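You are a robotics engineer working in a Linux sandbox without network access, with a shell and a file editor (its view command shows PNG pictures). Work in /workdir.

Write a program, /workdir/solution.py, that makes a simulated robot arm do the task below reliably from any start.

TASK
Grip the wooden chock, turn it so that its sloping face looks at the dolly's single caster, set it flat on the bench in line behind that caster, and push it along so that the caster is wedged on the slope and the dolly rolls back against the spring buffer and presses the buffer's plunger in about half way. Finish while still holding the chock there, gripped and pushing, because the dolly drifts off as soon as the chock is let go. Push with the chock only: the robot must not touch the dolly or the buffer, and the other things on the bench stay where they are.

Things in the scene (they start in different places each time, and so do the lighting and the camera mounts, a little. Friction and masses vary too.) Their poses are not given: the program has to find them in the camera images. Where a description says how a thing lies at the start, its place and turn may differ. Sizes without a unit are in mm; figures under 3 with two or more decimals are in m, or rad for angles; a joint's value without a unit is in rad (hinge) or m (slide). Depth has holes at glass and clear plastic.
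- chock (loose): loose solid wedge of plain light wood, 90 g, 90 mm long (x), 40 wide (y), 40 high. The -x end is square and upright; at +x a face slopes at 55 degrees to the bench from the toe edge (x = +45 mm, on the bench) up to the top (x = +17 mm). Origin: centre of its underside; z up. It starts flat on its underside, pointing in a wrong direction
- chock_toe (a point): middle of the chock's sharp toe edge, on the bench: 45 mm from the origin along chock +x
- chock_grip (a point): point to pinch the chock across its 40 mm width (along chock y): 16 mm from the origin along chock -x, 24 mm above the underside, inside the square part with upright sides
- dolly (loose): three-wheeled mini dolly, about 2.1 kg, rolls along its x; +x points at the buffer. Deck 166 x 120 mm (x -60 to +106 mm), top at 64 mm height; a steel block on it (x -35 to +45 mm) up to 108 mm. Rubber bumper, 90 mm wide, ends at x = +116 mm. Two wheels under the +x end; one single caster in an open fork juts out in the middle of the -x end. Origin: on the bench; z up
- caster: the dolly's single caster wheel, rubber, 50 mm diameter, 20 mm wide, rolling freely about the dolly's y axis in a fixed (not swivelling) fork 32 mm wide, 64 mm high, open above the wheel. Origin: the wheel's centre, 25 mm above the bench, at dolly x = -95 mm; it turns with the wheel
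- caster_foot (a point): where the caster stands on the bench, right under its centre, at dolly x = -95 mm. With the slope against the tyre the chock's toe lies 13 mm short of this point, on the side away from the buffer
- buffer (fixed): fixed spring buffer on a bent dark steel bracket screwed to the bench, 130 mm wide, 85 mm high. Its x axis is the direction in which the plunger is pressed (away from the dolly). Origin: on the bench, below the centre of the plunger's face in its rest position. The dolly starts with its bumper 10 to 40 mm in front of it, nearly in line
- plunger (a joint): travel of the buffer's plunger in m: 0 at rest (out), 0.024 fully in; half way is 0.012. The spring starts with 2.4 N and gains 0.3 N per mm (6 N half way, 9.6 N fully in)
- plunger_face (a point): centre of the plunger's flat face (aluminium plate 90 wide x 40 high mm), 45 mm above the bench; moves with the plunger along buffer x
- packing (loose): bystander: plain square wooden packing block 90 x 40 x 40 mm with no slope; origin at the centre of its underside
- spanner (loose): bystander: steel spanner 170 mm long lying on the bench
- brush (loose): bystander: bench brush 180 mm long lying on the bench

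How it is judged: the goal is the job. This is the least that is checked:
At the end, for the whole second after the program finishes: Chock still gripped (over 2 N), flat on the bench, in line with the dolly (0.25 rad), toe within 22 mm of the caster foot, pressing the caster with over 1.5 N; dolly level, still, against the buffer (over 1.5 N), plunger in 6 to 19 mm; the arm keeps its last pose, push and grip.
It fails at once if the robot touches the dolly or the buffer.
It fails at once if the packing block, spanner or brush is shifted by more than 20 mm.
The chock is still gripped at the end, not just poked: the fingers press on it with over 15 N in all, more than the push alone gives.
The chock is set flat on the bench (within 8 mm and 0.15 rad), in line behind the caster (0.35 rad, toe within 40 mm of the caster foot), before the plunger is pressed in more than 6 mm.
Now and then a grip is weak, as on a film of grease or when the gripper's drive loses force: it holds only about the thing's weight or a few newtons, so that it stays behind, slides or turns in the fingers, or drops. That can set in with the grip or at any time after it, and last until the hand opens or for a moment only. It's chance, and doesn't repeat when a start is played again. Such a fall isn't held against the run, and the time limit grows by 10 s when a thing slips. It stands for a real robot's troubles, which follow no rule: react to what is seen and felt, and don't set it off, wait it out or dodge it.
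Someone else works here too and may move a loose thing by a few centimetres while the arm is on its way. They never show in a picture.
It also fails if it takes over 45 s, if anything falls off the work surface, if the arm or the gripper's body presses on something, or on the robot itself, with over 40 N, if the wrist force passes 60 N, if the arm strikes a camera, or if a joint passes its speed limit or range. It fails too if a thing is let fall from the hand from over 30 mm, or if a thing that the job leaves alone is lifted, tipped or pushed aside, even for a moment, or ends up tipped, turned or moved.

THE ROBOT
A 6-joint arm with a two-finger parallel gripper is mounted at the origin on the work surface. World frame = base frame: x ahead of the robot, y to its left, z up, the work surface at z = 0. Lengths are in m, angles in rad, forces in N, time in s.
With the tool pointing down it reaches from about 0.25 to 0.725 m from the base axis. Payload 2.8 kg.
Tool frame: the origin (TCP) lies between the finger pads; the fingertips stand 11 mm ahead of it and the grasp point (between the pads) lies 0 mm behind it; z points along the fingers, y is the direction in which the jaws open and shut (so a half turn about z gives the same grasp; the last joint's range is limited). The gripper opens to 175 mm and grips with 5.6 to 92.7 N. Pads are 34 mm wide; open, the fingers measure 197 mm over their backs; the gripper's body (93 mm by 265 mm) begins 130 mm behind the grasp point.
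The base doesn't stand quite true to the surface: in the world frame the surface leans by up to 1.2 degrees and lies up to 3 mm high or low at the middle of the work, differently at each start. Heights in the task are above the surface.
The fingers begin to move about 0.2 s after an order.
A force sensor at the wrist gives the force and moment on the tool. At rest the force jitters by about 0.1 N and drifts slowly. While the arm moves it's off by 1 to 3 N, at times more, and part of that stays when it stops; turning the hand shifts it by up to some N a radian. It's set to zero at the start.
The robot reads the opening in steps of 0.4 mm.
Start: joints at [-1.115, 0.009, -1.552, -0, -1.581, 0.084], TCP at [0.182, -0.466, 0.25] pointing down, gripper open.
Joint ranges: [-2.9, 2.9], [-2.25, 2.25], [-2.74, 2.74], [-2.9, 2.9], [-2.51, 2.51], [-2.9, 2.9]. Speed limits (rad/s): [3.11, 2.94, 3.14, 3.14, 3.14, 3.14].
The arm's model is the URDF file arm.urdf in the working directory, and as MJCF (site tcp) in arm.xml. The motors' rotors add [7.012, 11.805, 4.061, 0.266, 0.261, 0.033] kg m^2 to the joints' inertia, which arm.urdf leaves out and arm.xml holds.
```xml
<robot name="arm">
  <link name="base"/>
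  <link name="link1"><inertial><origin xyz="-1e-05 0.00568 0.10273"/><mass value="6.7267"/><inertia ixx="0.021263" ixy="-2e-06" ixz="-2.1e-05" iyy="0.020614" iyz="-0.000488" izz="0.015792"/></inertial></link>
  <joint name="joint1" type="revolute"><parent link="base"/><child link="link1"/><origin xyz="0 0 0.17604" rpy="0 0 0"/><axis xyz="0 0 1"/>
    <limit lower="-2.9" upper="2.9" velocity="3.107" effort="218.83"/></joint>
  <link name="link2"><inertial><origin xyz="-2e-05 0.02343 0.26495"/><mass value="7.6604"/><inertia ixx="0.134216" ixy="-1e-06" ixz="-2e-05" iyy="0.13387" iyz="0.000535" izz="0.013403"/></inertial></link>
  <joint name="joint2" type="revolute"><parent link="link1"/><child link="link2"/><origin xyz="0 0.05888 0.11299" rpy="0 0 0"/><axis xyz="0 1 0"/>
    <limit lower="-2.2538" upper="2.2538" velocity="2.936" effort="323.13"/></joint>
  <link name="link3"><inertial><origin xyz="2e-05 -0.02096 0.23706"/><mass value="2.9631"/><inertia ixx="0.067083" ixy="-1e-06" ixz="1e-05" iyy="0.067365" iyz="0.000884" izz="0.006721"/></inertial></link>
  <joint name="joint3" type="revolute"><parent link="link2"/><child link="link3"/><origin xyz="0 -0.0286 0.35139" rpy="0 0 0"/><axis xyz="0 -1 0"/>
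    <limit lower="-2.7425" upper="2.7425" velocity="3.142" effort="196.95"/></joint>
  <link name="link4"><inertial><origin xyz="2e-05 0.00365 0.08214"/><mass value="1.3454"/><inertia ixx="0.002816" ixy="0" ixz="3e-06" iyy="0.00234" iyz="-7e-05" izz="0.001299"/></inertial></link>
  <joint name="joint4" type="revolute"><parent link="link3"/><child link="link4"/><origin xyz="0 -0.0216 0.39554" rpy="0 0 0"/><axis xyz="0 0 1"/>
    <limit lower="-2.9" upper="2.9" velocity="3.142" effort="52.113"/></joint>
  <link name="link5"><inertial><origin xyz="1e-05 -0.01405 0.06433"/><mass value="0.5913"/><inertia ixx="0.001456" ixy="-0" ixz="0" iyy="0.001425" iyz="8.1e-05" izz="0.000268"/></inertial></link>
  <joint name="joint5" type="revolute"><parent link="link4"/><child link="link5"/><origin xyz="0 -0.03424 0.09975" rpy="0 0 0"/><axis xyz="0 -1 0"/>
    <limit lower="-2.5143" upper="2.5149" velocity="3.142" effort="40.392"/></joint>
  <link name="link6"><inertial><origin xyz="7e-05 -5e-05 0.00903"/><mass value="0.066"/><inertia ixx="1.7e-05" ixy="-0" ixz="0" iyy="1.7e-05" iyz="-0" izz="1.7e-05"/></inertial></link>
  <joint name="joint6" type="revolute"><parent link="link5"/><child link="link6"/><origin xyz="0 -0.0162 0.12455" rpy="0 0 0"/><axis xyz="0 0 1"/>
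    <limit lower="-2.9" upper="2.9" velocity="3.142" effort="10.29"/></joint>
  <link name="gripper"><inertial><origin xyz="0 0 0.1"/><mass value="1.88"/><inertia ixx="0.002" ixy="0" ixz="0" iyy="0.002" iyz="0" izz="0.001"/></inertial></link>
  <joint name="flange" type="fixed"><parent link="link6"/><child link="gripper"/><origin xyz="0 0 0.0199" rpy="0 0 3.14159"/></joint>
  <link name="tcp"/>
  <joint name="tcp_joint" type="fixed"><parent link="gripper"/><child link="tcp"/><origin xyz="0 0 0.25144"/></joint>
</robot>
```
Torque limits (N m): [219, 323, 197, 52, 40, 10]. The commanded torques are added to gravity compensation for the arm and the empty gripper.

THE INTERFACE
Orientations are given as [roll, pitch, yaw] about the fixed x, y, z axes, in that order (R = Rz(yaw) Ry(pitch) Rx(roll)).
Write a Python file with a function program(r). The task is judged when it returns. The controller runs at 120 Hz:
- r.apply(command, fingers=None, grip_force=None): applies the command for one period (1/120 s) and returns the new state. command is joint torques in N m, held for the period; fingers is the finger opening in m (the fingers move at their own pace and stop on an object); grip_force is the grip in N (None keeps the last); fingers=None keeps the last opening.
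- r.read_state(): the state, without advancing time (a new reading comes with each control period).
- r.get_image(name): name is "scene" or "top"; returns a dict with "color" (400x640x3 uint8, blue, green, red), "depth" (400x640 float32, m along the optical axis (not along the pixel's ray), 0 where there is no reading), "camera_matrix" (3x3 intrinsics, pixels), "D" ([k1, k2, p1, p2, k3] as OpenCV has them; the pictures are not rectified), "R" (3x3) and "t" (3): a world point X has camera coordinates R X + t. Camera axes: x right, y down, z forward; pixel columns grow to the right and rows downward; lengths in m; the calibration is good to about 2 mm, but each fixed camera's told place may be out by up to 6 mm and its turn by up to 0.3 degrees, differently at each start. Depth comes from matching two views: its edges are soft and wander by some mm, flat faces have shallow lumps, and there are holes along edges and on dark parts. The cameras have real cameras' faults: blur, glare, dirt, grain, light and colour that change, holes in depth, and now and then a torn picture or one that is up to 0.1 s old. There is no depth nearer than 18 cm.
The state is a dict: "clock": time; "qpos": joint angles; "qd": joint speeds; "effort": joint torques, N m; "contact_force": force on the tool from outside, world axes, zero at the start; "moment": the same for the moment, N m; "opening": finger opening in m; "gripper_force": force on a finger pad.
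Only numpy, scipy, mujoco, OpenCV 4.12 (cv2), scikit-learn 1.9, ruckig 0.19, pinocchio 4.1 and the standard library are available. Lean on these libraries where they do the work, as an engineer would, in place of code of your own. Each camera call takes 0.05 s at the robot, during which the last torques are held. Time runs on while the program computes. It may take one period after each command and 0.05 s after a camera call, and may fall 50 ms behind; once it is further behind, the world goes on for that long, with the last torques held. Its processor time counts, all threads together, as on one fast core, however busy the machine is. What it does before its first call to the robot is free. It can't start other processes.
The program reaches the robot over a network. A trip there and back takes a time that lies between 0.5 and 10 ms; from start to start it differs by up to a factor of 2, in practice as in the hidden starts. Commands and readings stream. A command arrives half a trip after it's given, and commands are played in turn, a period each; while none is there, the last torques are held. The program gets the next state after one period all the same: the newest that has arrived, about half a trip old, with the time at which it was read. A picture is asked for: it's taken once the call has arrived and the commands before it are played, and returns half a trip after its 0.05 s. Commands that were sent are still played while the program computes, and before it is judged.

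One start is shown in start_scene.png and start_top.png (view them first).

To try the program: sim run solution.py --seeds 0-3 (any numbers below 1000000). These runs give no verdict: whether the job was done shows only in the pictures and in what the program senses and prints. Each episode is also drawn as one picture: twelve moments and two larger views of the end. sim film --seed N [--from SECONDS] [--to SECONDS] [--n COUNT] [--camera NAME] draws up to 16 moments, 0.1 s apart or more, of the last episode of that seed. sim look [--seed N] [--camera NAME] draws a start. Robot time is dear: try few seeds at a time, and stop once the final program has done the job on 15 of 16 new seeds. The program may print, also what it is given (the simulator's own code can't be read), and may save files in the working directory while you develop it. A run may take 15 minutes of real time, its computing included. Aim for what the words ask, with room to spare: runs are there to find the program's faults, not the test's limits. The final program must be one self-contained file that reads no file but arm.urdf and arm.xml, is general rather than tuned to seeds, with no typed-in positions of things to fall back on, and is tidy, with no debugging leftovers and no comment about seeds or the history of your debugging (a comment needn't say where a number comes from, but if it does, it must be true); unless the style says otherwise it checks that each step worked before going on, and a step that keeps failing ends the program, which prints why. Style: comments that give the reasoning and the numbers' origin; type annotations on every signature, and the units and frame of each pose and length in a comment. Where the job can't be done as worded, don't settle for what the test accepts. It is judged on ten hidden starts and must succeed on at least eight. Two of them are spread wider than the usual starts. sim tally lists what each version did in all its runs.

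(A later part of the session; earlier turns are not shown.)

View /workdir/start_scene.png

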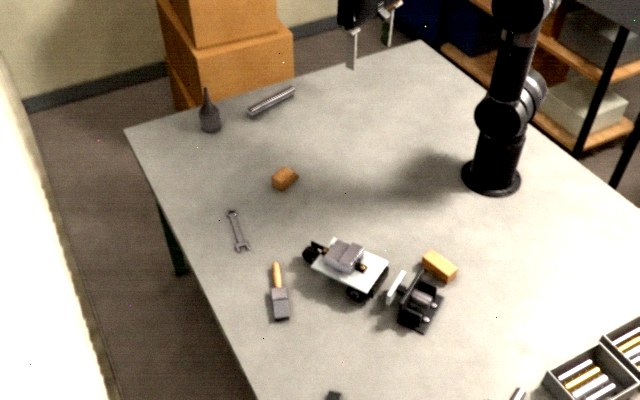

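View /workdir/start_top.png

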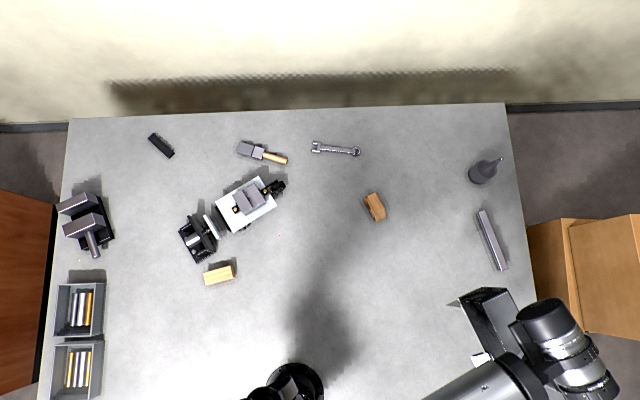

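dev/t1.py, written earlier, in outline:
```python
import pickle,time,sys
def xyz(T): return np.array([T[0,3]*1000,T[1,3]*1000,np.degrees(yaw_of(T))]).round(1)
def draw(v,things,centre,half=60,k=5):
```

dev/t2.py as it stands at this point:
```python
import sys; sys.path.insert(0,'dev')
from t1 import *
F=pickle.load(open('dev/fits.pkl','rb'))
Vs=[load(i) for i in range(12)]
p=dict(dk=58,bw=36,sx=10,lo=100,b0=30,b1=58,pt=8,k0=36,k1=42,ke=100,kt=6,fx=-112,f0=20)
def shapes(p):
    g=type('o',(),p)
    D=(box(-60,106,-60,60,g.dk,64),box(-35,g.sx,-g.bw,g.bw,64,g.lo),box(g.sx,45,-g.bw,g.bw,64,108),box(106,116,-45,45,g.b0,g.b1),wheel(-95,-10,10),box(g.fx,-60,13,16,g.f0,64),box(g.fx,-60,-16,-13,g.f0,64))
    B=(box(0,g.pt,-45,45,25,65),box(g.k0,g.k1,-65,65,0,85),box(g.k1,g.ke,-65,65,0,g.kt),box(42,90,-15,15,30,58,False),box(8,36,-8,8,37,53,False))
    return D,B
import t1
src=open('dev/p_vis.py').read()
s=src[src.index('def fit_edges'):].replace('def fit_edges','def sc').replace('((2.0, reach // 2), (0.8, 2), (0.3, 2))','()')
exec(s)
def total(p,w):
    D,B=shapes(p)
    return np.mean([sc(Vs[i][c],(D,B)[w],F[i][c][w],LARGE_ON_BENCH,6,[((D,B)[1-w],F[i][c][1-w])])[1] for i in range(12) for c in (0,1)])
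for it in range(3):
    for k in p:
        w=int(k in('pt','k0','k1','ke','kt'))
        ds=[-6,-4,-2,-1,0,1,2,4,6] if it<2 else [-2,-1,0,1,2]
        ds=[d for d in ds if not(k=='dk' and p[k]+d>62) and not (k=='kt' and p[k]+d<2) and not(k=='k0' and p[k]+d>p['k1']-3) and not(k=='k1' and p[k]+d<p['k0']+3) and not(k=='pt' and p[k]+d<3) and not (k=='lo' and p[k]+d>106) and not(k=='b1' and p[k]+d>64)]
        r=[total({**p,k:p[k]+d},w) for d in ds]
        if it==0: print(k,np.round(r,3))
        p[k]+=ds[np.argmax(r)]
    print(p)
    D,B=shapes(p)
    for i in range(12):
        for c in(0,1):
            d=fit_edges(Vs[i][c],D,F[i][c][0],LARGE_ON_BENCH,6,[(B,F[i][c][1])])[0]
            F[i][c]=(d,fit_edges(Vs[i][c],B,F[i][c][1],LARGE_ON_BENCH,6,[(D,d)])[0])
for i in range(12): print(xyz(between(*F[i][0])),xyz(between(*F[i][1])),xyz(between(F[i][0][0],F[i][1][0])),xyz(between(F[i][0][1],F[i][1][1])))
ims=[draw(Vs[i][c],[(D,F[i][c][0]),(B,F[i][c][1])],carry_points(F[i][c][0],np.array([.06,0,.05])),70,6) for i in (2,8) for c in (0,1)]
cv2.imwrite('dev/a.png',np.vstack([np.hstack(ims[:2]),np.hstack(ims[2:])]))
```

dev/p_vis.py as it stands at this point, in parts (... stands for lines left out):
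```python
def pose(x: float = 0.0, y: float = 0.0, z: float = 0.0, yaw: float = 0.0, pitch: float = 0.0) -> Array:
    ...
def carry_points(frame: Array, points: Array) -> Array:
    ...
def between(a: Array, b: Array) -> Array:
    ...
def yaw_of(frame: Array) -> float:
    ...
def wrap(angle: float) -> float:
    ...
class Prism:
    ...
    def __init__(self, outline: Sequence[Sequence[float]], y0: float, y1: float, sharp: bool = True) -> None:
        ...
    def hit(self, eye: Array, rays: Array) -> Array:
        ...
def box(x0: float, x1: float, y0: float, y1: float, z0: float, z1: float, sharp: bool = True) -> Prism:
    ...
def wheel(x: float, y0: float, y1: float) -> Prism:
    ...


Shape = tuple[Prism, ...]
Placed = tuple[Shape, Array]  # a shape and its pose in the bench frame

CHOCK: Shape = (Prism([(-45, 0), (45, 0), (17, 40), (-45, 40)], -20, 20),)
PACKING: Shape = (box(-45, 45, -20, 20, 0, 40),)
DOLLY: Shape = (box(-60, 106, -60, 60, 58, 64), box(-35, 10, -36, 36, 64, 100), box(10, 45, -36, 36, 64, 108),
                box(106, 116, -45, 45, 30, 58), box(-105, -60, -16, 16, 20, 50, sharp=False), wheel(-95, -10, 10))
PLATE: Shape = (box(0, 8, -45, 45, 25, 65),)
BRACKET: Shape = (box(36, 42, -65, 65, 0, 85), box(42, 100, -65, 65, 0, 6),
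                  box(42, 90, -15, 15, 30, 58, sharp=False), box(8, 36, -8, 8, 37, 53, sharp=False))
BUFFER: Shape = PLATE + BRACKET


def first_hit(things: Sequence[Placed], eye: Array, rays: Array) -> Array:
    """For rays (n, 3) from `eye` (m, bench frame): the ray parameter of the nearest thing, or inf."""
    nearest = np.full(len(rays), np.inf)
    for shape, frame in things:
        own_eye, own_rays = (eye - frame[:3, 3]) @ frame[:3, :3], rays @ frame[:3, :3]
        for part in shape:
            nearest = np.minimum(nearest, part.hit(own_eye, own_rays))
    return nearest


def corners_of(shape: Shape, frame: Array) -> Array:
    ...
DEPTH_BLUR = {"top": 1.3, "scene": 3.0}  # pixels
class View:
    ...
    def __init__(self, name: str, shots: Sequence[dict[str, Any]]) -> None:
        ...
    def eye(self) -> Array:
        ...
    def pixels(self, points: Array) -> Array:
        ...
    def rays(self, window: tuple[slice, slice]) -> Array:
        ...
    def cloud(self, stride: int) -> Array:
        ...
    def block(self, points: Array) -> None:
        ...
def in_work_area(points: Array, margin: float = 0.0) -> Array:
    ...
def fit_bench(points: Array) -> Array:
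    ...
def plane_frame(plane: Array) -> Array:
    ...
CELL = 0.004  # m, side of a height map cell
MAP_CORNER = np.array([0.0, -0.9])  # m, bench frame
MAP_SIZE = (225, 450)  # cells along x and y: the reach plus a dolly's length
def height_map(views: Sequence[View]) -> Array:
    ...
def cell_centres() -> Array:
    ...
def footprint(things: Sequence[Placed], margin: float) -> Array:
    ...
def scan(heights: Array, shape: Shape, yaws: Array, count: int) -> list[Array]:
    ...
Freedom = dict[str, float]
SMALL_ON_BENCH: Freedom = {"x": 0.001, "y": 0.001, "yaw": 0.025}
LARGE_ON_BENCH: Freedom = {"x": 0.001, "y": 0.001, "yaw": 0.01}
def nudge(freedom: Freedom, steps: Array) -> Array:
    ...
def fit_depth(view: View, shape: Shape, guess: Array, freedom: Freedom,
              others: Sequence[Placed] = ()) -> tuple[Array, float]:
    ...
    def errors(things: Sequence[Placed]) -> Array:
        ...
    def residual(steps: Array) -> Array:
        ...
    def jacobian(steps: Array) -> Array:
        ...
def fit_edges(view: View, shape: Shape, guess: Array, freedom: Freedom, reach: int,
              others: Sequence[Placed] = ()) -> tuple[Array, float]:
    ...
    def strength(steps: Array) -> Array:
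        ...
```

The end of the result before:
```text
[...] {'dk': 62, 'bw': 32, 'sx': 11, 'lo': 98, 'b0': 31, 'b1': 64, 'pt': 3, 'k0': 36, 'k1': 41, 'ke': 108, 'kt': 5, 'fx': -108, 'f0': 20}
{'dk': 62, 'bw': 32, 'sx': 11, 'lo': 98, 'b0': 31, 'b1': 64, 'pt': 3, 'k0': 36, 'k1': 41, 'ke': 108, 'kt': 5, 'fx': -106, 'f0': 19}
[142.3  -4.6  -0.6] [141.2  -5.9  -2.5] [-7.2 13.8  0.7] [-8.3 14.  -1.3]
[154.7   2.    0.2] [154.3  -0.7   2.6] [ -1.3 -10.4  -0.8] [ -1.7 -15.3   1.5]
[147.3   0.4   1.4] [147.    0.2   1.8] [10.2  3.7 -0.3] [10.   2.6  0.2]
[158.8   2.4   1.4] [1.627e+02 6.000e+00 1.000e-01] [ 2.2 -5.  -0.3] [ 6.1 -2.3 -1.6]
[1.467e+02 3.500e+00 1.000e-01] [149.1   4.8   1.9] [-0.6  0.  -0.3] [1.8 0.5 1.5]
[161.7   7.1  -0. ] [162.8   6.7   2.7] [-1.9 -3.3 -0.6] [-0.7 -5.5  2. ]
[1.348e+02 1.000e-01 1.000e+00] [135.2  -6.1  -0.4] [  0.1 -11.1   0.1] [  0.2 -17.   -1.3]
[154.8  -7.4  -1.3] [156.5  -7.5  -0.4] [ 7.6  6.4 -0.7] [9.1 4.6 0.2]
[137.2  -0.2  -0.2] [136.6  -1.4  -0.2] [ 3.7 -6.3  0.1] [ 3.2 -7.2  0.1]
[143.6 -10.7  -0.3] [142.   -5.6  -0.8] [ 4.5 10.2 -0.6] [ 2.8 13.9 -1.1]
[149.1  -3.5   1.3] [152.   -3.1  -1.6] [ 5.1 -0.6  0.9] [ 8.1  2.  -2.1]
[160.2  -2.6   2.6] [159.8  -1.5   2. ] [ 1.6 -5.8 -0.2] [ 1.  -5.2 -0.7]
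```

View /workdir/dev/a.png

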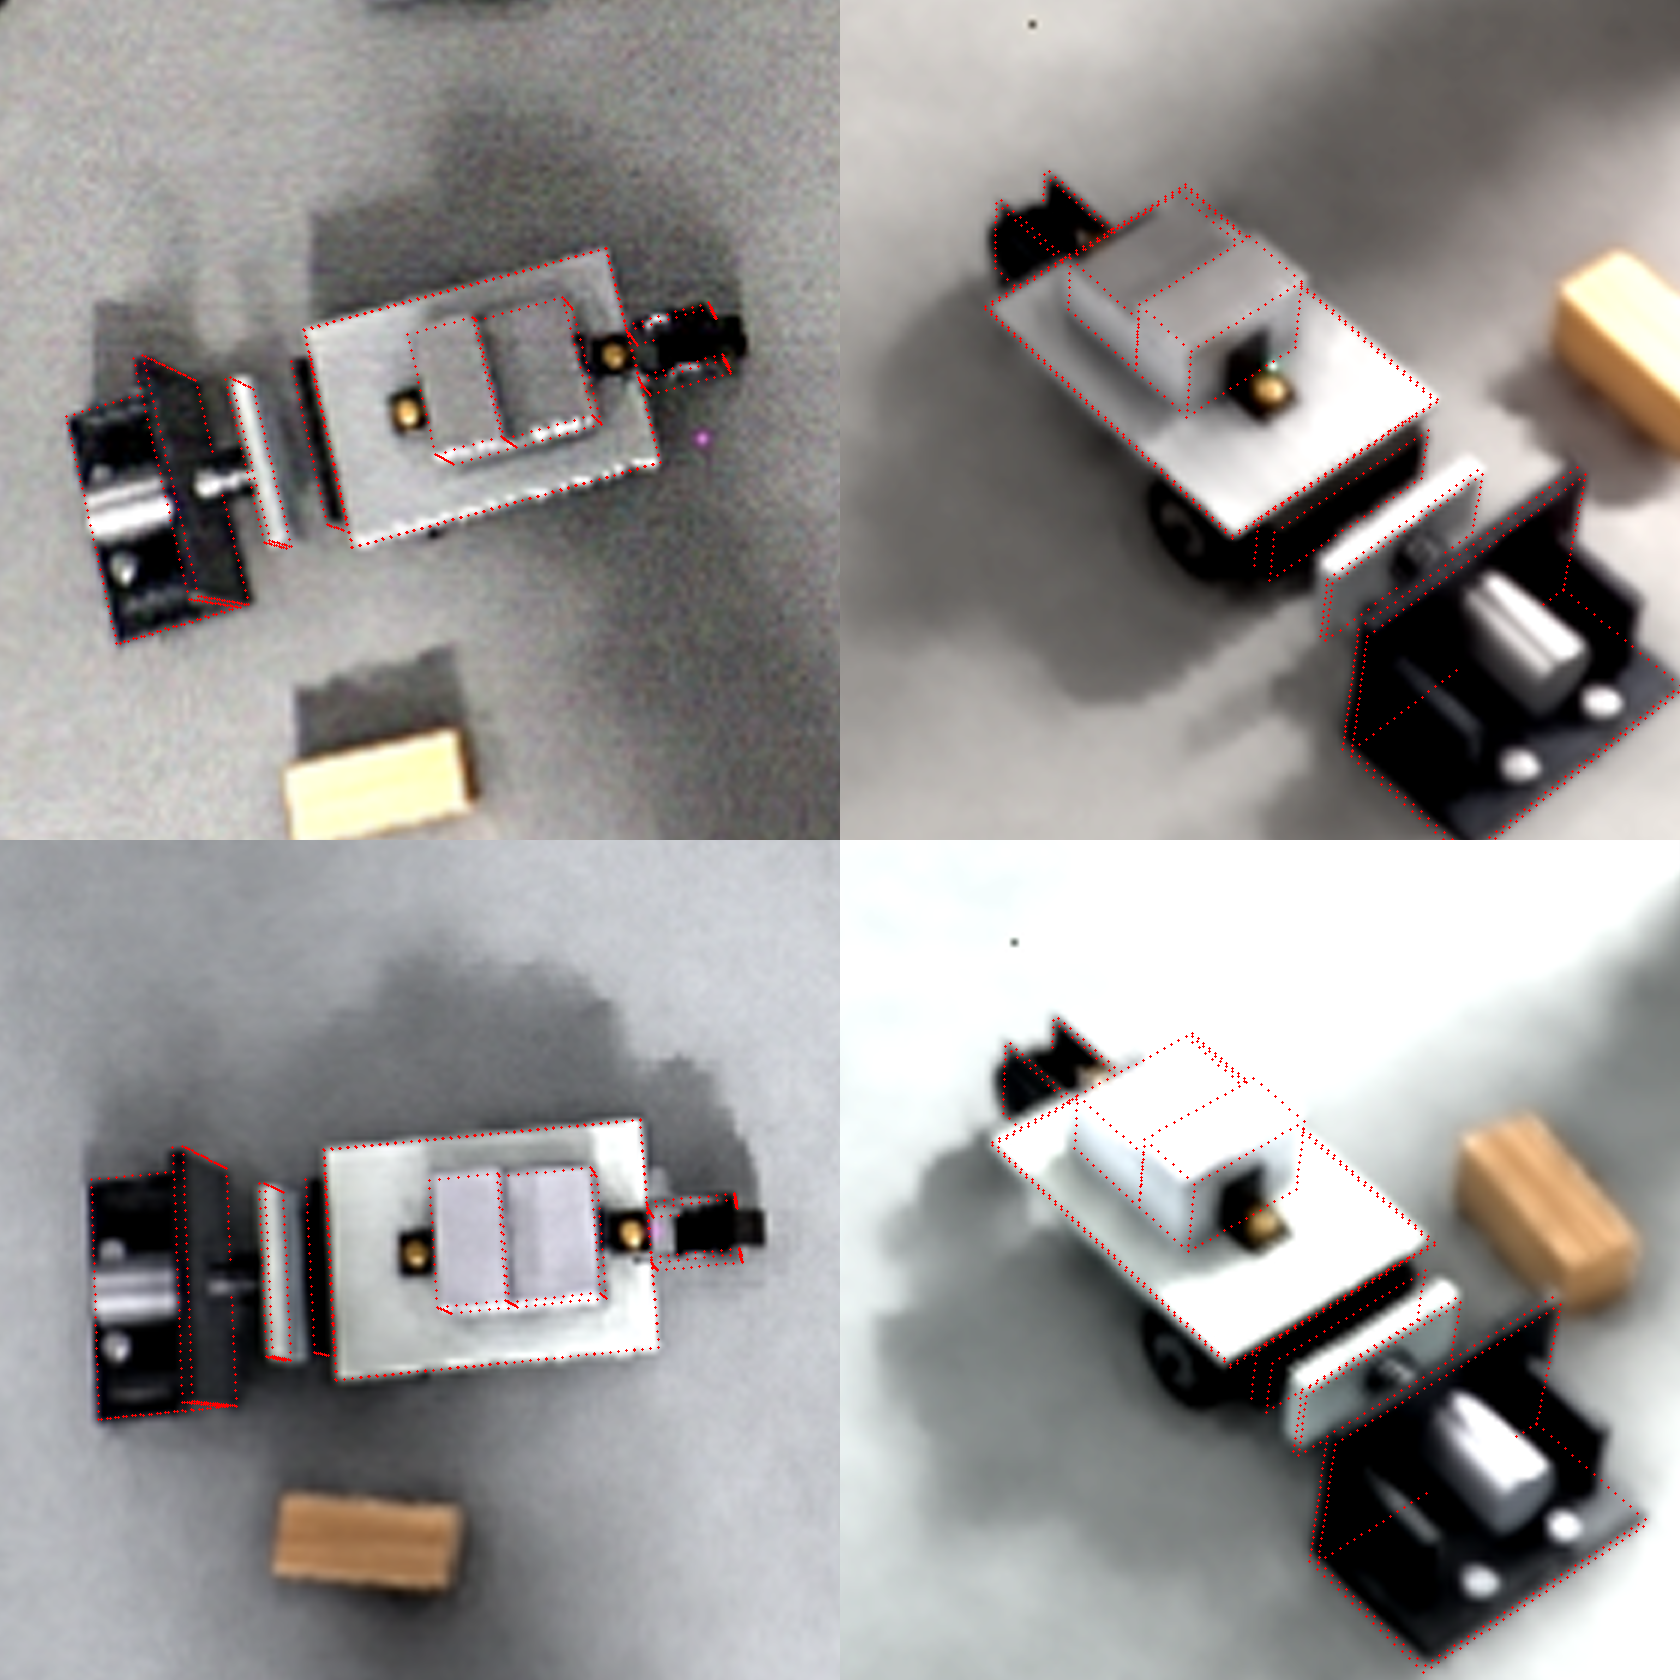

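```bash
cd /workdir; cat >> dev/t2.py <<'E'
pickle.dump(F,open('dev/fits2.pkl','wb'))
E
OMP_NUM_THREADS=1 python dev/t2.py >/dev/null; cat > dev/t3.py <<'E'
import sys; sys.path.insert(0,'dev')
from t1 import *
F=pickle.load(open('dev/fits2.pkl','rb'))
Vs=[load(i) for i in range(11)]
rows=[]
for c in (0,1):
  row=[]
  for w,z,x0 in((1,.065,-.04),(1,.085,-.0),(0,.064,.05),(0,.064,-.14)):
    acc=0
    for i,V in enumerate(Vs):
        Y,X=np.mgrid[-.08:.08:.0002,x0:x0+.1:.0002]
        u=V[c].pixels(carry_points(F[i][c][w],np.dstack([X,Y,0*X+z]))).astype('f4')
        acc=acc+cv2.remap(V[c].colour,u,None,cv2.INTER_CUBIC)/11
    im=acc.astype('u1')
    g=acc[(250 if x0>-.1 else 380):(330 if x0>-.1 else 420)].mean((0,2)); d=np.gradient(cv2.GaussianBlur(g[None],(0,0),3)[0])
    from scipy.signal import find_peaks
    k=find_peaks(abs(d),height=.3,prominence=.2)[0]; print(c,w,z,[(round(x0*1000+j*.2,1),round(d[j],1)) for j in k])
    for x in range(0,500,50): im[:30,x]=(0,0,255)
    row.append(im)
  rows.append(np.hstack(row))
cv2.imwrite('dev/a.png',np.vstack(rows))
E
python dev/t3.py | sed 's/np.float64//g'
```

View /workdir/dev/a.png

```text
0 1 0.065 [((-38.8), (-1.2)), ((-33.2), (-0.9)), ((-17.2), (1.1)), ((-9.0), (3.7)), ((1.2), (-6.2)), ((8.4), (0.3)), ((15.6), (-0.4)), ((39.8), (0.5)), ((45.8), (-1.6))]
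0 1 0.085 [((1.0), (-0.6)), ((40.2), (-1.7)), ((59.6), (0.4)), ((69.0), (0.8)), ((77.0), (1.4)), ((85.8), (2.6))]
0 0 0.064 [((50.8), (-0.4)), ((63.0), (0.7)), ((99.4), (0.5)), ((105.2), (-7.7)), ((114.6), (3.1)), ((130.0), (1.0)), ((135.2), (-0.6)), ((139.4), (0.5)), ((148.6), (-1.7))]
0 0 0.064 [((-119.8), (-4.5)), ((-101.0), (-0.5)), ((-89.2), (-0.3)), ((-85.0), (0.3)), ((-70.8), (2.8)), ((-64.8), (0.4)), ((-60.6), (-5.2)), ((-55.8), (7.3)), ((-45.2), (-6.4))]
1 1 0.065 [((-31.8), (-2.3)), ((-11.0), (6.1)), ((1.2), (-5.2)), ((10.6), (-0.6)), ((28.2), (-1.3))]
1 1 0.085 [((2.4), (4.9)), ((15.2), (-4.2)), ((31.6), (0.7)), ((40.4), (-1.4)), ((55.8), (0.8)), ((98.8), (-0.6))]
1 0 0.064 [((62.8), (1.1)), ((107.0), (-5.8)), ((116.8), (-0.4)), ((125.0), (1.7)), ((139.6), (1.1)), ((148.6), (-1.0))]
1 0 0.064 [((-92.2), (-3.3)), ((-64.0), (2.4))]
```

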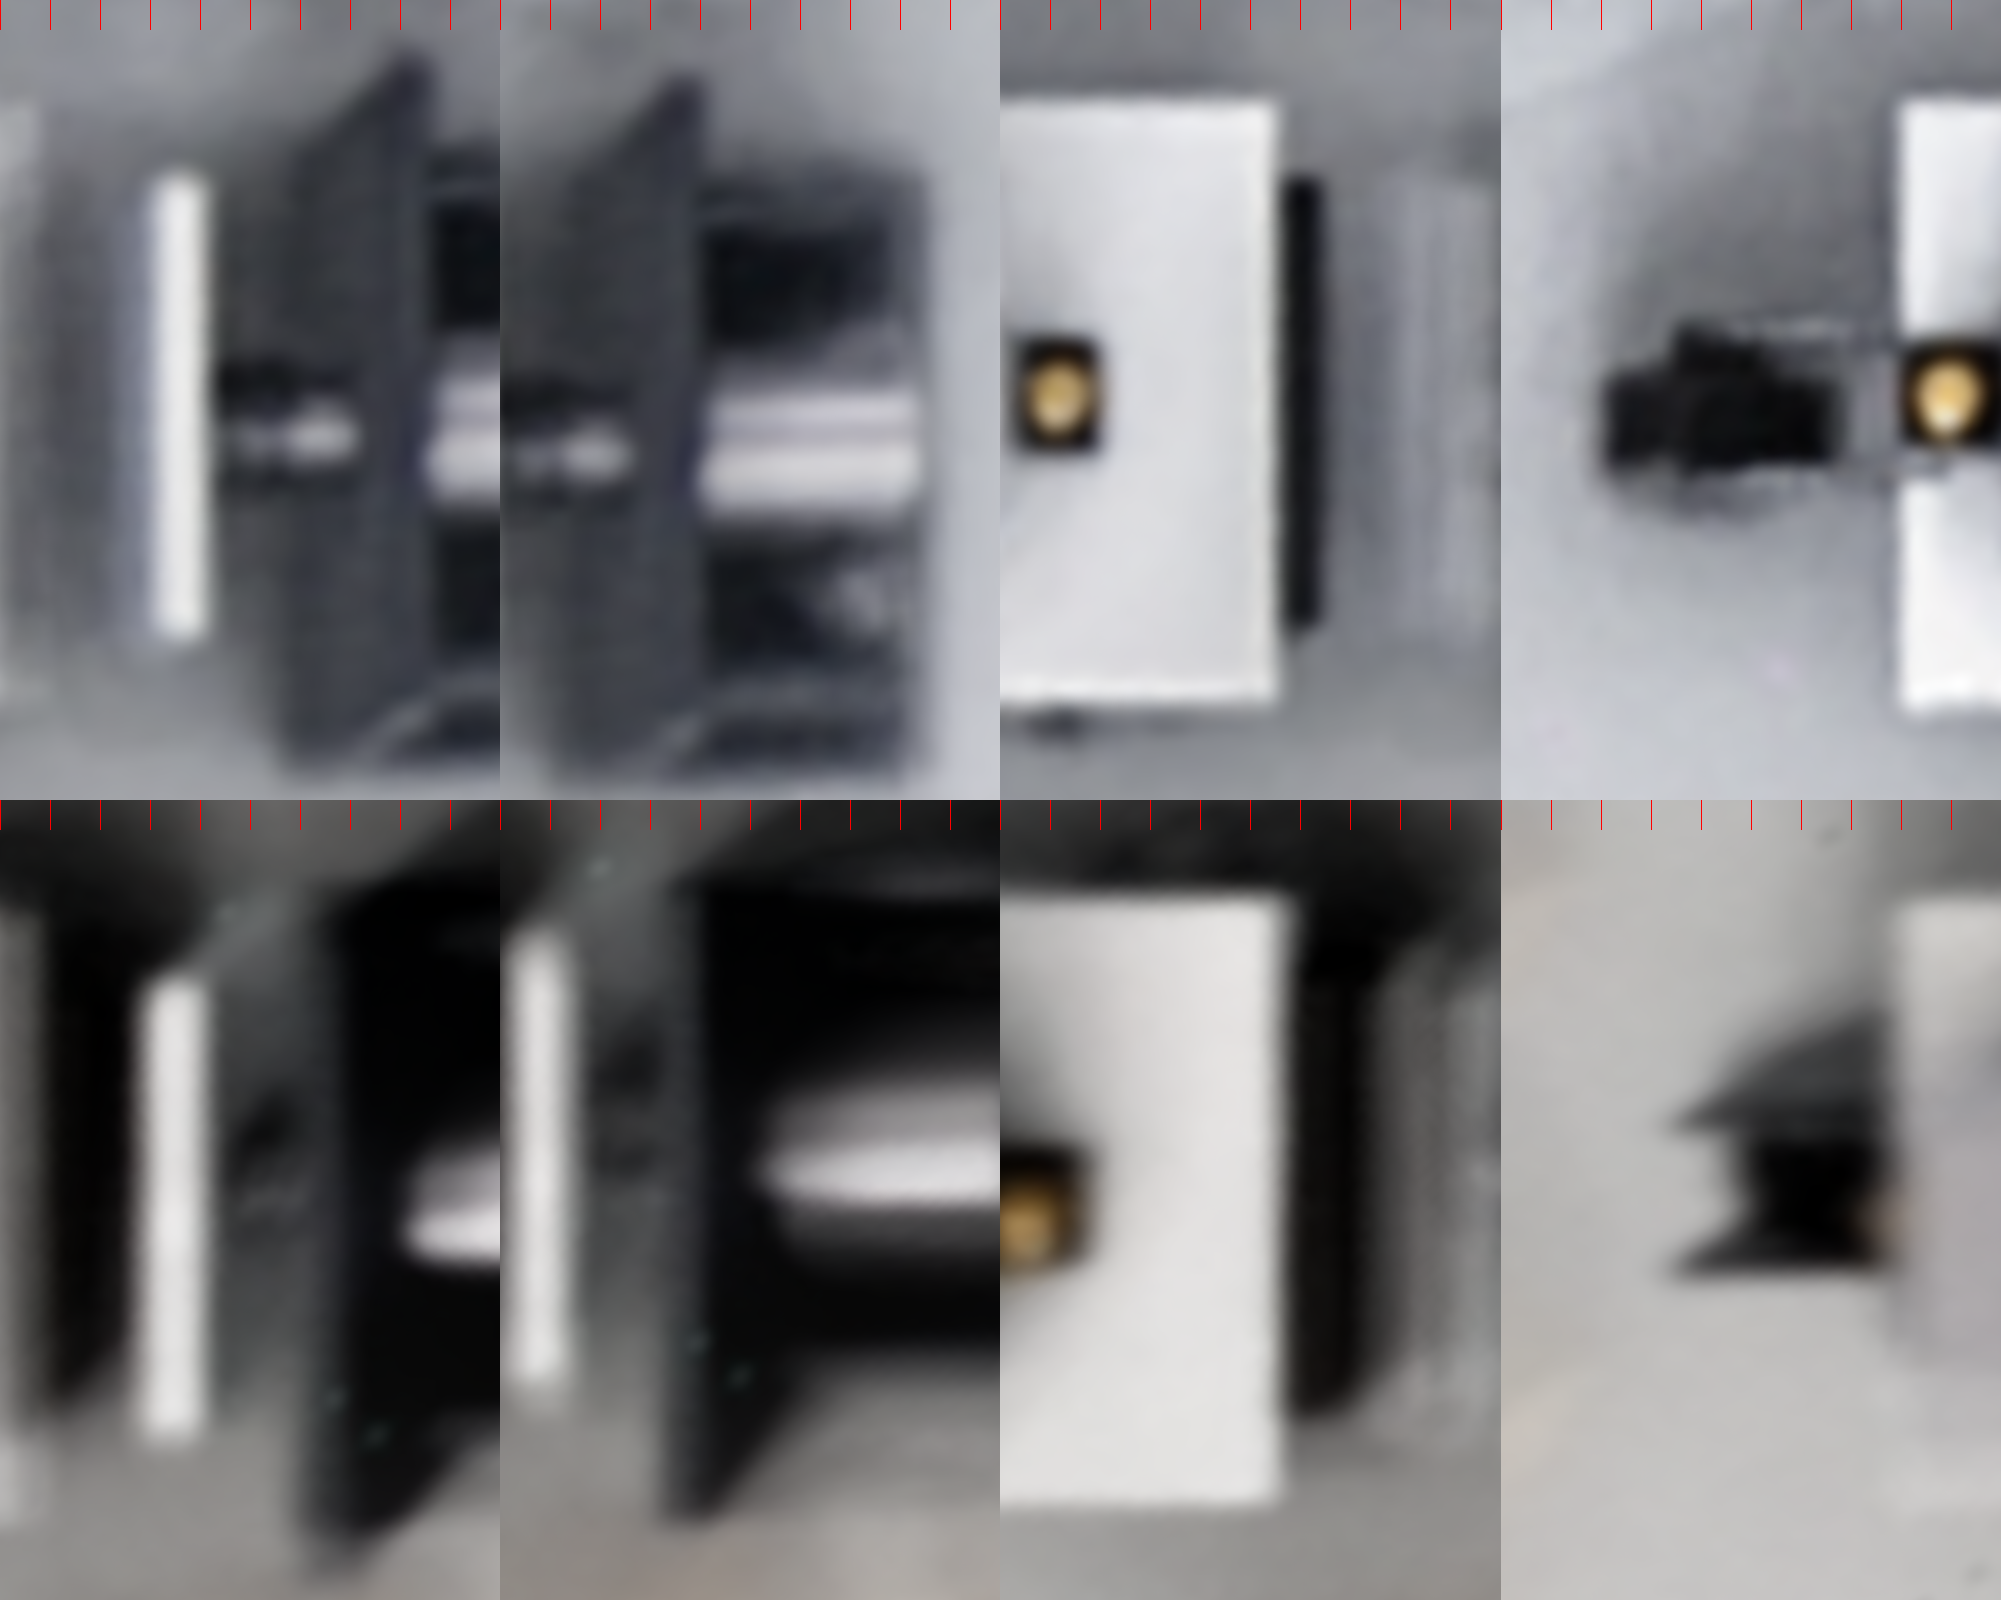

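```bash
cd /workdir; python - <<'E'
s=open('dev/p_vis.py').read()
a=s.index('DOLLY: Shape'); b=s.index('def first_hit')
s=s[:a]+'''DOLLY: Shape = (box(-60, 106, -60, 60, 61, 64), box(-35, 11, -32, 32, 64, 98), box(11, 45, -32, 32, 64, 108),
                box(106, 116, -45, 45, 32, 58), box(-106, -60, 13, 16, 20, 64), box(-106, -60, -16, -13, 20, 64),
                wheel(-95, -10, 10))
BUFFER: Shape = (box(0, 10, -45, 45, 25, 65), box(44, 50, -65, 65, 0, 85), box(50, 117, -65, 65, 0, 5),
                 box(50, 100, -15, 15, 30, 58, sharp=False), box(10, 44, -8, 8, 37, 53, sharp=False))


'''+s[b:]
open('dev/p_vis.py','w').write(s)
E
cat > dev/p_arm.py <<'E'


# ---------------------------------------------------------------- arm

PERIOD = 1 / 120  # s
POINT_DOWN = np.diag([1.0, -1.0, -1.0, 1.0])  # the tool frame in the hand frame


class Arm:
    """Position control of the hand on top of the torque interface.

    A hand place is (x, y, z, yaw): the TCP in m in the bench frame, and the heading in rad of the
    tool's x axis, not wrapped. The tool always points straight at the bench.
    """

    BANDWIDTH = np.array([20.0, 20.0, 20.0, 24.0, 24.0, 28.0])  # rad/s
    FRICTION = np.zeros(6)

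    def __init__(self, robot: Any) -> None:
        self.robot = robot
        self.model = mujoco.MjModel.from_xml_path("arm.xml")
        self.model.opt.gravity[:] = 0  # the robot adds gravity compensation itself
        self.data = mujoco.MjData(self.model)
        self.bench = np.eye(4)  # bench frame in the world frame
        self.state = robot.read_state()
        self.joints = np.array(self.state["qpos"])  # rad, the reference being followed
        self.speeds = np.zeros(6)
        self.trim = np.zeros(6)  # N m, integral term
        self.force = np.zeros(3)  # N, bench frame, smoothed
        self.fingers: float | None = None
        self.grip_force: float | None = None
        self.set_bench(self.bench)

    def set_bench(self, bench: Array) -> None:
        """Take `bench` (pose in the world frame) as the bench frame."""
        self.bench = bench
        hand = self.hand_at(self.joints)
        self.place = np.append(hand[:3, 3], yaw_of(hand))

    def hand_at(self, joints: Array) -> Array:
        """Hand pose (bench frame; z up) for the joint angles (rad)."""
        self.data.qpos[:] = joints
        mujoco.mj_kinematics(self.model, self.data)
        tool = np.eye(4)
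        tool[:3, :3], tool[:3, 3] = self.data.site_xmat[0].reshape(3, 3), self.data.site_xpos[0]
        return between(self.bench, tool) @ POINT_DOWN

    @property
    def hand(self) -> Array:
        """Measured hand pose (bench frame)."""
        return self.hand_at(self.state["qpos"])

    def solve(self, place: Array, joints: Array, rounds: int = 2) -> Array:
        """Joint angles (rad) for a hand place, by Newton steps from nearby angles."""
        goal, jacobian = pose(*place), np.zeros((6, 6))
        for _ in range(rounds):
            hand = self.hand_at(joints)
            error = np.array([goal[:3, 3] - hand[:3, 3],
                              Rotation.from_matrix(goal[:3, :3] @ hand[:3, :3].T).as_rotvec()])
            mujoco.mj_comPos(self.model, self.data)
            mujoco.mj_jacSite(self.model, self.data, jacobian[:3], jacobian[3:], 0)
            joints = joints + np.linalg.solve(jacobian, (error @ self.bench[:3, :3].T).ravel())
        return joints

    def step(self, joints: Array) -> None:
        """Follow the joint reference (rad) for one period: computed torque with PID feedback."""
        speeds = (joints - self.joints) / PERIOD
        accel = np.clip((speeds - self.speeds) / PERIOD, -15, 15)
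        error = self.joints - self.speeds * PERIOD - self.state["qpos"]
        rate_error = self.speeds - self.state["qd"]
        self.joints, self.speeds = joints, speeds
        self.data.qpos[:], self.data.qvel[:] = joints, speeds
        mujoco.mj_forward(self.model, self.data)
        mass = np.array([self.data.qM]) 
        mass = np.zeros((6, 6))
        for i in range(6):
            mujoco.mj_mulM(self.model, self.data, mass[i], np.eye(6)[i])
        w = self.BANDWIDTH
        spring = mass @ (w ** 2 * error)
        self.trim += 4.0 * PERIOD * spring
        torque = (mass @ (accel + 1.5 * w * rate_error) + spring + self.trim + self.data.qfrc_bias
                  + self.FRICTION * np.tanh(speeds / 0.01))
        self.state = self.robot.apply(torque, fingers=self.fingers, grip_force=self.grip_force)
        self.force += 0.25 * (self.state["contact_force"] @ self.bench[:3, :3] - self.force)

    def wait(self, seconds: float) -> None:
        """Hold still."""
        for _ in range(round(seconds / PERIOD)):
            self.step(self.joints)

    def move(self, goal: Array, speed: float, stop: Callable[[], bool] | None = None) -> bool:
        plan, path = InputParameter(4), Trajectory(4)
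        plan.current_position, plan.target_position = list(self.place), list(goal)
        plan.max_velocity, plan.max_acceleration, plan.max_jerk = [speed] * 3 + [1.8], [1.0] * 3 + [5.0], [8.0] * 3 + [40.0]
        import ruckig
        plan.synchronization = ruckig.Synchronization.Phase
        Ruckig(4).calculate(plan, path)
        for t in np.arange(PERIOD, path.duration + PERIOD, PERIOD):
            self.place = np.array(path.at_time(min(t, path.duration))[0])
            self.step(self.solve(self.place, self.joints))
            if stop and stop():
                return False
        return True
E
sed -i '/self.data.qM/d' dev/p_arm.py
cat > dev/p_trial.py <<'E'
import pickle
def program(r):
    log=[];pics=[]
    arm=Arm(r); st=arm.step
    def step(j):
        st(j); log.append(dict(arm.state,ref=arm.joints,place=arm.place.copy(),trim=arm.trim.copy(),hand=arm.hand))
    arm.step=step
    def look(tag):
        S={n:[r.get_image(n) for _ in range(3)] for n in('top','scene')}
        pics.append((tag,S,arm.state,arm.hand)); print(tag,arm.state['clock'],arm.hand[:3,3].round(4),arm.place.round(4),arm.force.round(1),arm.state['opening'],arm.state['gripper_force'])
        return [View(n,S[n]) for n in S]
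    V=look('start')
    pl=[fit_bench(v.cloud(3)) for v in V]; bench=plane_frame(np.mean(pl,0))
    for v,p in zip(V,pl):
        xy=between(bench,v.frame)[:2,3]; v.frame=between(plane_frame(p),v.frame); v.frame[:2,3]=xy
    H=height_map(V); d=scan(H,DOLLY,np.arange(24)*np.pi/12,1)[0]
    d=fit_depth(V[0],DOLLY,d,LARGE_ON_BENCH)[0]; ds=[fit_edges(v,DOLLY,d,LARGE_ON_BENCH,14)[0] for v in V]
    off=(ds[1]-ds[0])[:2,3]; V[0].frame[:2,3]+=off/2; V[1].frame[:2,3]-=off/2; d=ds[0]; d[:2,3]+=off/2
    b=fit_depth(V[0],BUFFER,d@pose(.141),LARGE_ON_BENCH,[(DOLLY,d)])[0]; b=fit_edges(V[0],BUFFER,b,LARGE_ON_BENCH,6,[(DOLLY,d)])[0]
    H[footprint([(DOLLY,d),(BUFFER,b)],.008)]=0
    c=min((fit_depth(V[0],CHOCK,c@pose(yaw=a)@pose(.007),SMALL_ON_BENCH) for c in scan(H,PACKING,np.arange(12)*np.pi/12,2) for a in(0,np.pi)),key=lambda x:x[1])[0]
    c=fit_edges(V[0],CHOCK,c,SMALL_ON_BENCH,6)[0]
    gap=between(d,b)[0,3]-.116; print(off,gap,c[:2,3],yaw_of(c),yaw_of(d),arm.place)
    arm.set_bench(bench); arm.joints0=arm.joints
    q=arm.solve(arm.place,arm.joints,5); q0=arm.joints
    for u in np.linspace(0,1,40): arm.step(q0+(q-q0)*(3*u*u-2*u**3))
    g=c@pose(-.016); y=arm.place[3]+1.0; y=y+wrap(2*(yaw_of(c)-y))/2
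    arm.fingers=.085; arm.grip_force=60
    arm.move(np.r_[g[:2,3],.09,y],.35); arm.wait(.3); look('hover')
    arm.move(np.r_[g[:2,3],.024,y],.1); arm.wait(.3); look('down')
    arm.fingers=0; arm.wait(1.2); look('grip')
    arm.move(np.r_[g[:2,3],.044,y],.1); arm.wait(.2); look('lift')
    y2=y+wrap(yaw_of(d)-yaw_of(c)); print(y,y2,arm.joints)
    P=lambda back,z: np.r_[(d@pose(-.095-back-.061))[:2,3],z,y2]
    arm.move(P(.08,.044),.15); arm.wait(.3); look('stage')
    arm.move(P(.045,.03),.1); arm.wait(.3); f=arm.force.copy()
    arm.move(P(.045,.018),.008,lambda: arm.force[2]-f[2]>4); arm.wait(.4); look('touch'); z=arm.place[2]+.0003
    for back in np.linspace(.013,.013-gap-.012,4):
        arm.move(P(back,z),.025); arm.wait(.3); look('push')
    arm.wait(.5);look('end')
    pickle.dump(dict(log=log,pics=pics,frames=[v.frame for v in V],bench=bench,d=d,b=b,c=c),open('data/trial.pkl','wb'))
E
cat dev/p_head.py dev/p_vis.py dev/p_arm.py dev/p_trial.py > dev/trial.py; time sim run dev/trial.py --seeds 3
```

```text
seed 3: stopped at 19.37 s: the program stopped with an error, or used up its computing time (19.37 s, 0.97 s of it while the program computed)
  peaks (forces smoothed over 0.04 s; joint_speed as a share of its limit): {'wrist_N': 32.17, 'joint_speed': 0.58}; upsets: ['chock was moved 25 mm at 2.2 s']
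  printed:
    Traceback (most recent call last):
      File "/workdir/dev/trial.py", line 482, in program
        pickle.dump(dict(log=log,pics=pics,frames=[v.frame for v in V],bench=bench,d=d,b=b,c=c),open('data/trial.pkl','wb'))
        ~~~~~~~~~~~^^^^^^^^^^^^^^^^^^^^^^^^^^^^^^^^^^^^^^^^^^^^^^^^^^^^^^^^^^^^^^^^^^^^^^^^^^^^^^^^^^^^^^^^^^^^^^^^^^^^^^^^^
    OSError: [Errno 27] File too large
    start 0.0 [ 0.1815 -0.4655  0.2489] [ 0.1815 -0.4655  0.2489 -1.199 ] [0. 0. 0.] 0.17477700000000002 0.0
    [0.00223677 0.00080426] 0.035626089694889077 [ 0.51896025 -0.2611598 ] -0.950844700804673 1.6407836197529289 [ 0.18154008 -0.46552236  0.24890249 -1.19898461]
    hover 3.3167 [ 0.5101 -0.2478  0.0897] [ 0.5097 -0.2481  0.09   -0.9508] [ 0.  -0.2 -0.4] 0.084847 0.0
    down 4.8083 [ 0.5095 -0.2488  0.0239] [ 0.5097 -0.2481  0.024  -0.9508] [-0.3 -0.1 -0. ] 0.084847 0.0
    grip 6.3167 [ 0.5095 -0.2487  0.0239] [ 0.5097 -0.2481  0.024  -0.9508] [-0.3 -0.3  0.8] 0.039882 59.71036434173584
    lift 7.25 [ 0.51   -0.248   0.0438] [ 0.5097 -0.2481  0.044  -0.9508] [ 0.1 -0.3 -1.3] 0.039882 59.7128301858902
    -0.950844700804673 1.6407836197529289 [-0.38749271  0.28656194 -1.67285761  0.01126548 -1.16381578  0.55899025]
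    stage 9.7833 [ 0.5797 -0.2695  0.044 ] [ 0.5796 -0.2697  0.044   1.6408] [-0.4 -0.3 -1.3] 0.039882 59.71285164356232
    touch 12.1917 [ 0.5773 -0.2343  0.0239] [ 0.5771 -0.2348  0.0236  1.6408] [-1.  -1.4  6.3] 0.039882 59.728179574012756
    push 14.1917 [ 0.5747 -0.2032  0.0239] [ 0.5749 -0.2028  0.0239  1.6408] [-1.4 -4.6 19.5] 0.039882 59.73242104053497
    push 15.55 [ 0.5739 -0.1868  0.0239] [ 0.5738 -0.187   0.0239  1.6408] [-0.1 -5.  20.9] 0.039882 59.73187029361725
    push 16.9 [ 0.573  -0.1708  0.024 ] [ 0.5727 -0.1712  0.0239  1.6408] [-0.5 -5.8 24.2] 0.039882 59.73675191402435
    push 18.2583 [ 0.5717 -0.1548  0.024 ] [ 0.5715 -0.1553  0.0239  1.6408] [ 0.5 -6.5 28.8] 0.039882 59.727482199668884
    end 19.0583 [ 0.5717 -0.1548  0.024 ] [ 0.5715 -0.1553  0.0239  1.6408] [ 0.3 -5.5 31.5] 0.039882 59.72942411899567
seed 3 drawn, picture: /workdir/pics/film_13_3.png
1 run

real	0m40.926s
user	0m0.031s
sys	0m0.000s
```

View /workdir/pics/film_13_3.png

```bash
cd /workdir; ls -la data/trial.pkl; df -h . | tail -1
```

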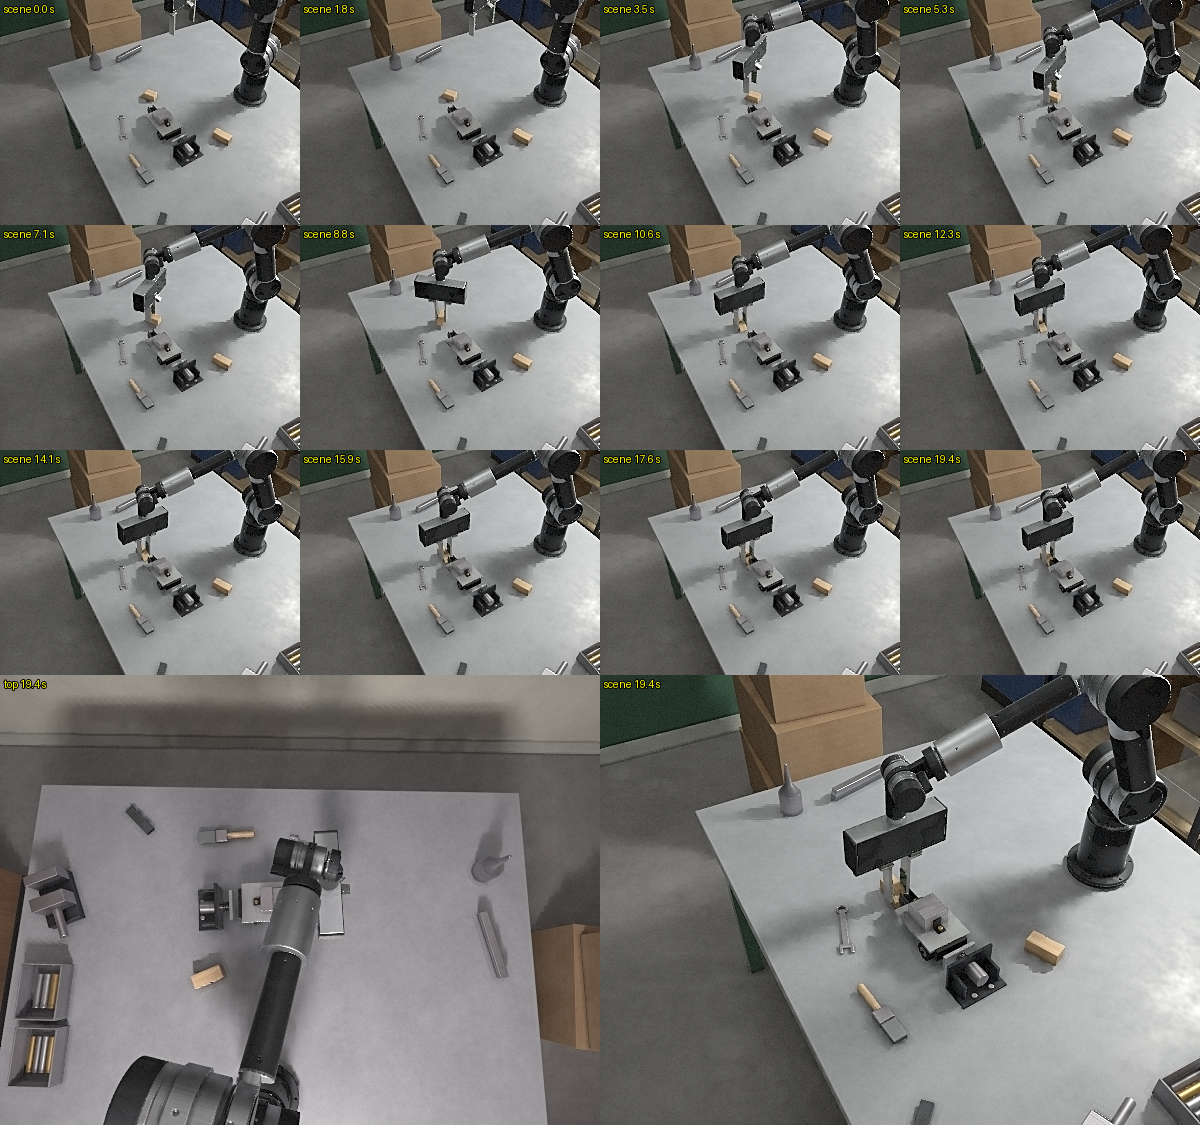

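```text
-rw-r--r-- 1 agent agent 67108864 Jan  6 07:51 data/trial.pkl
/dev/vda        252G  2.3G   79G   3% /
```

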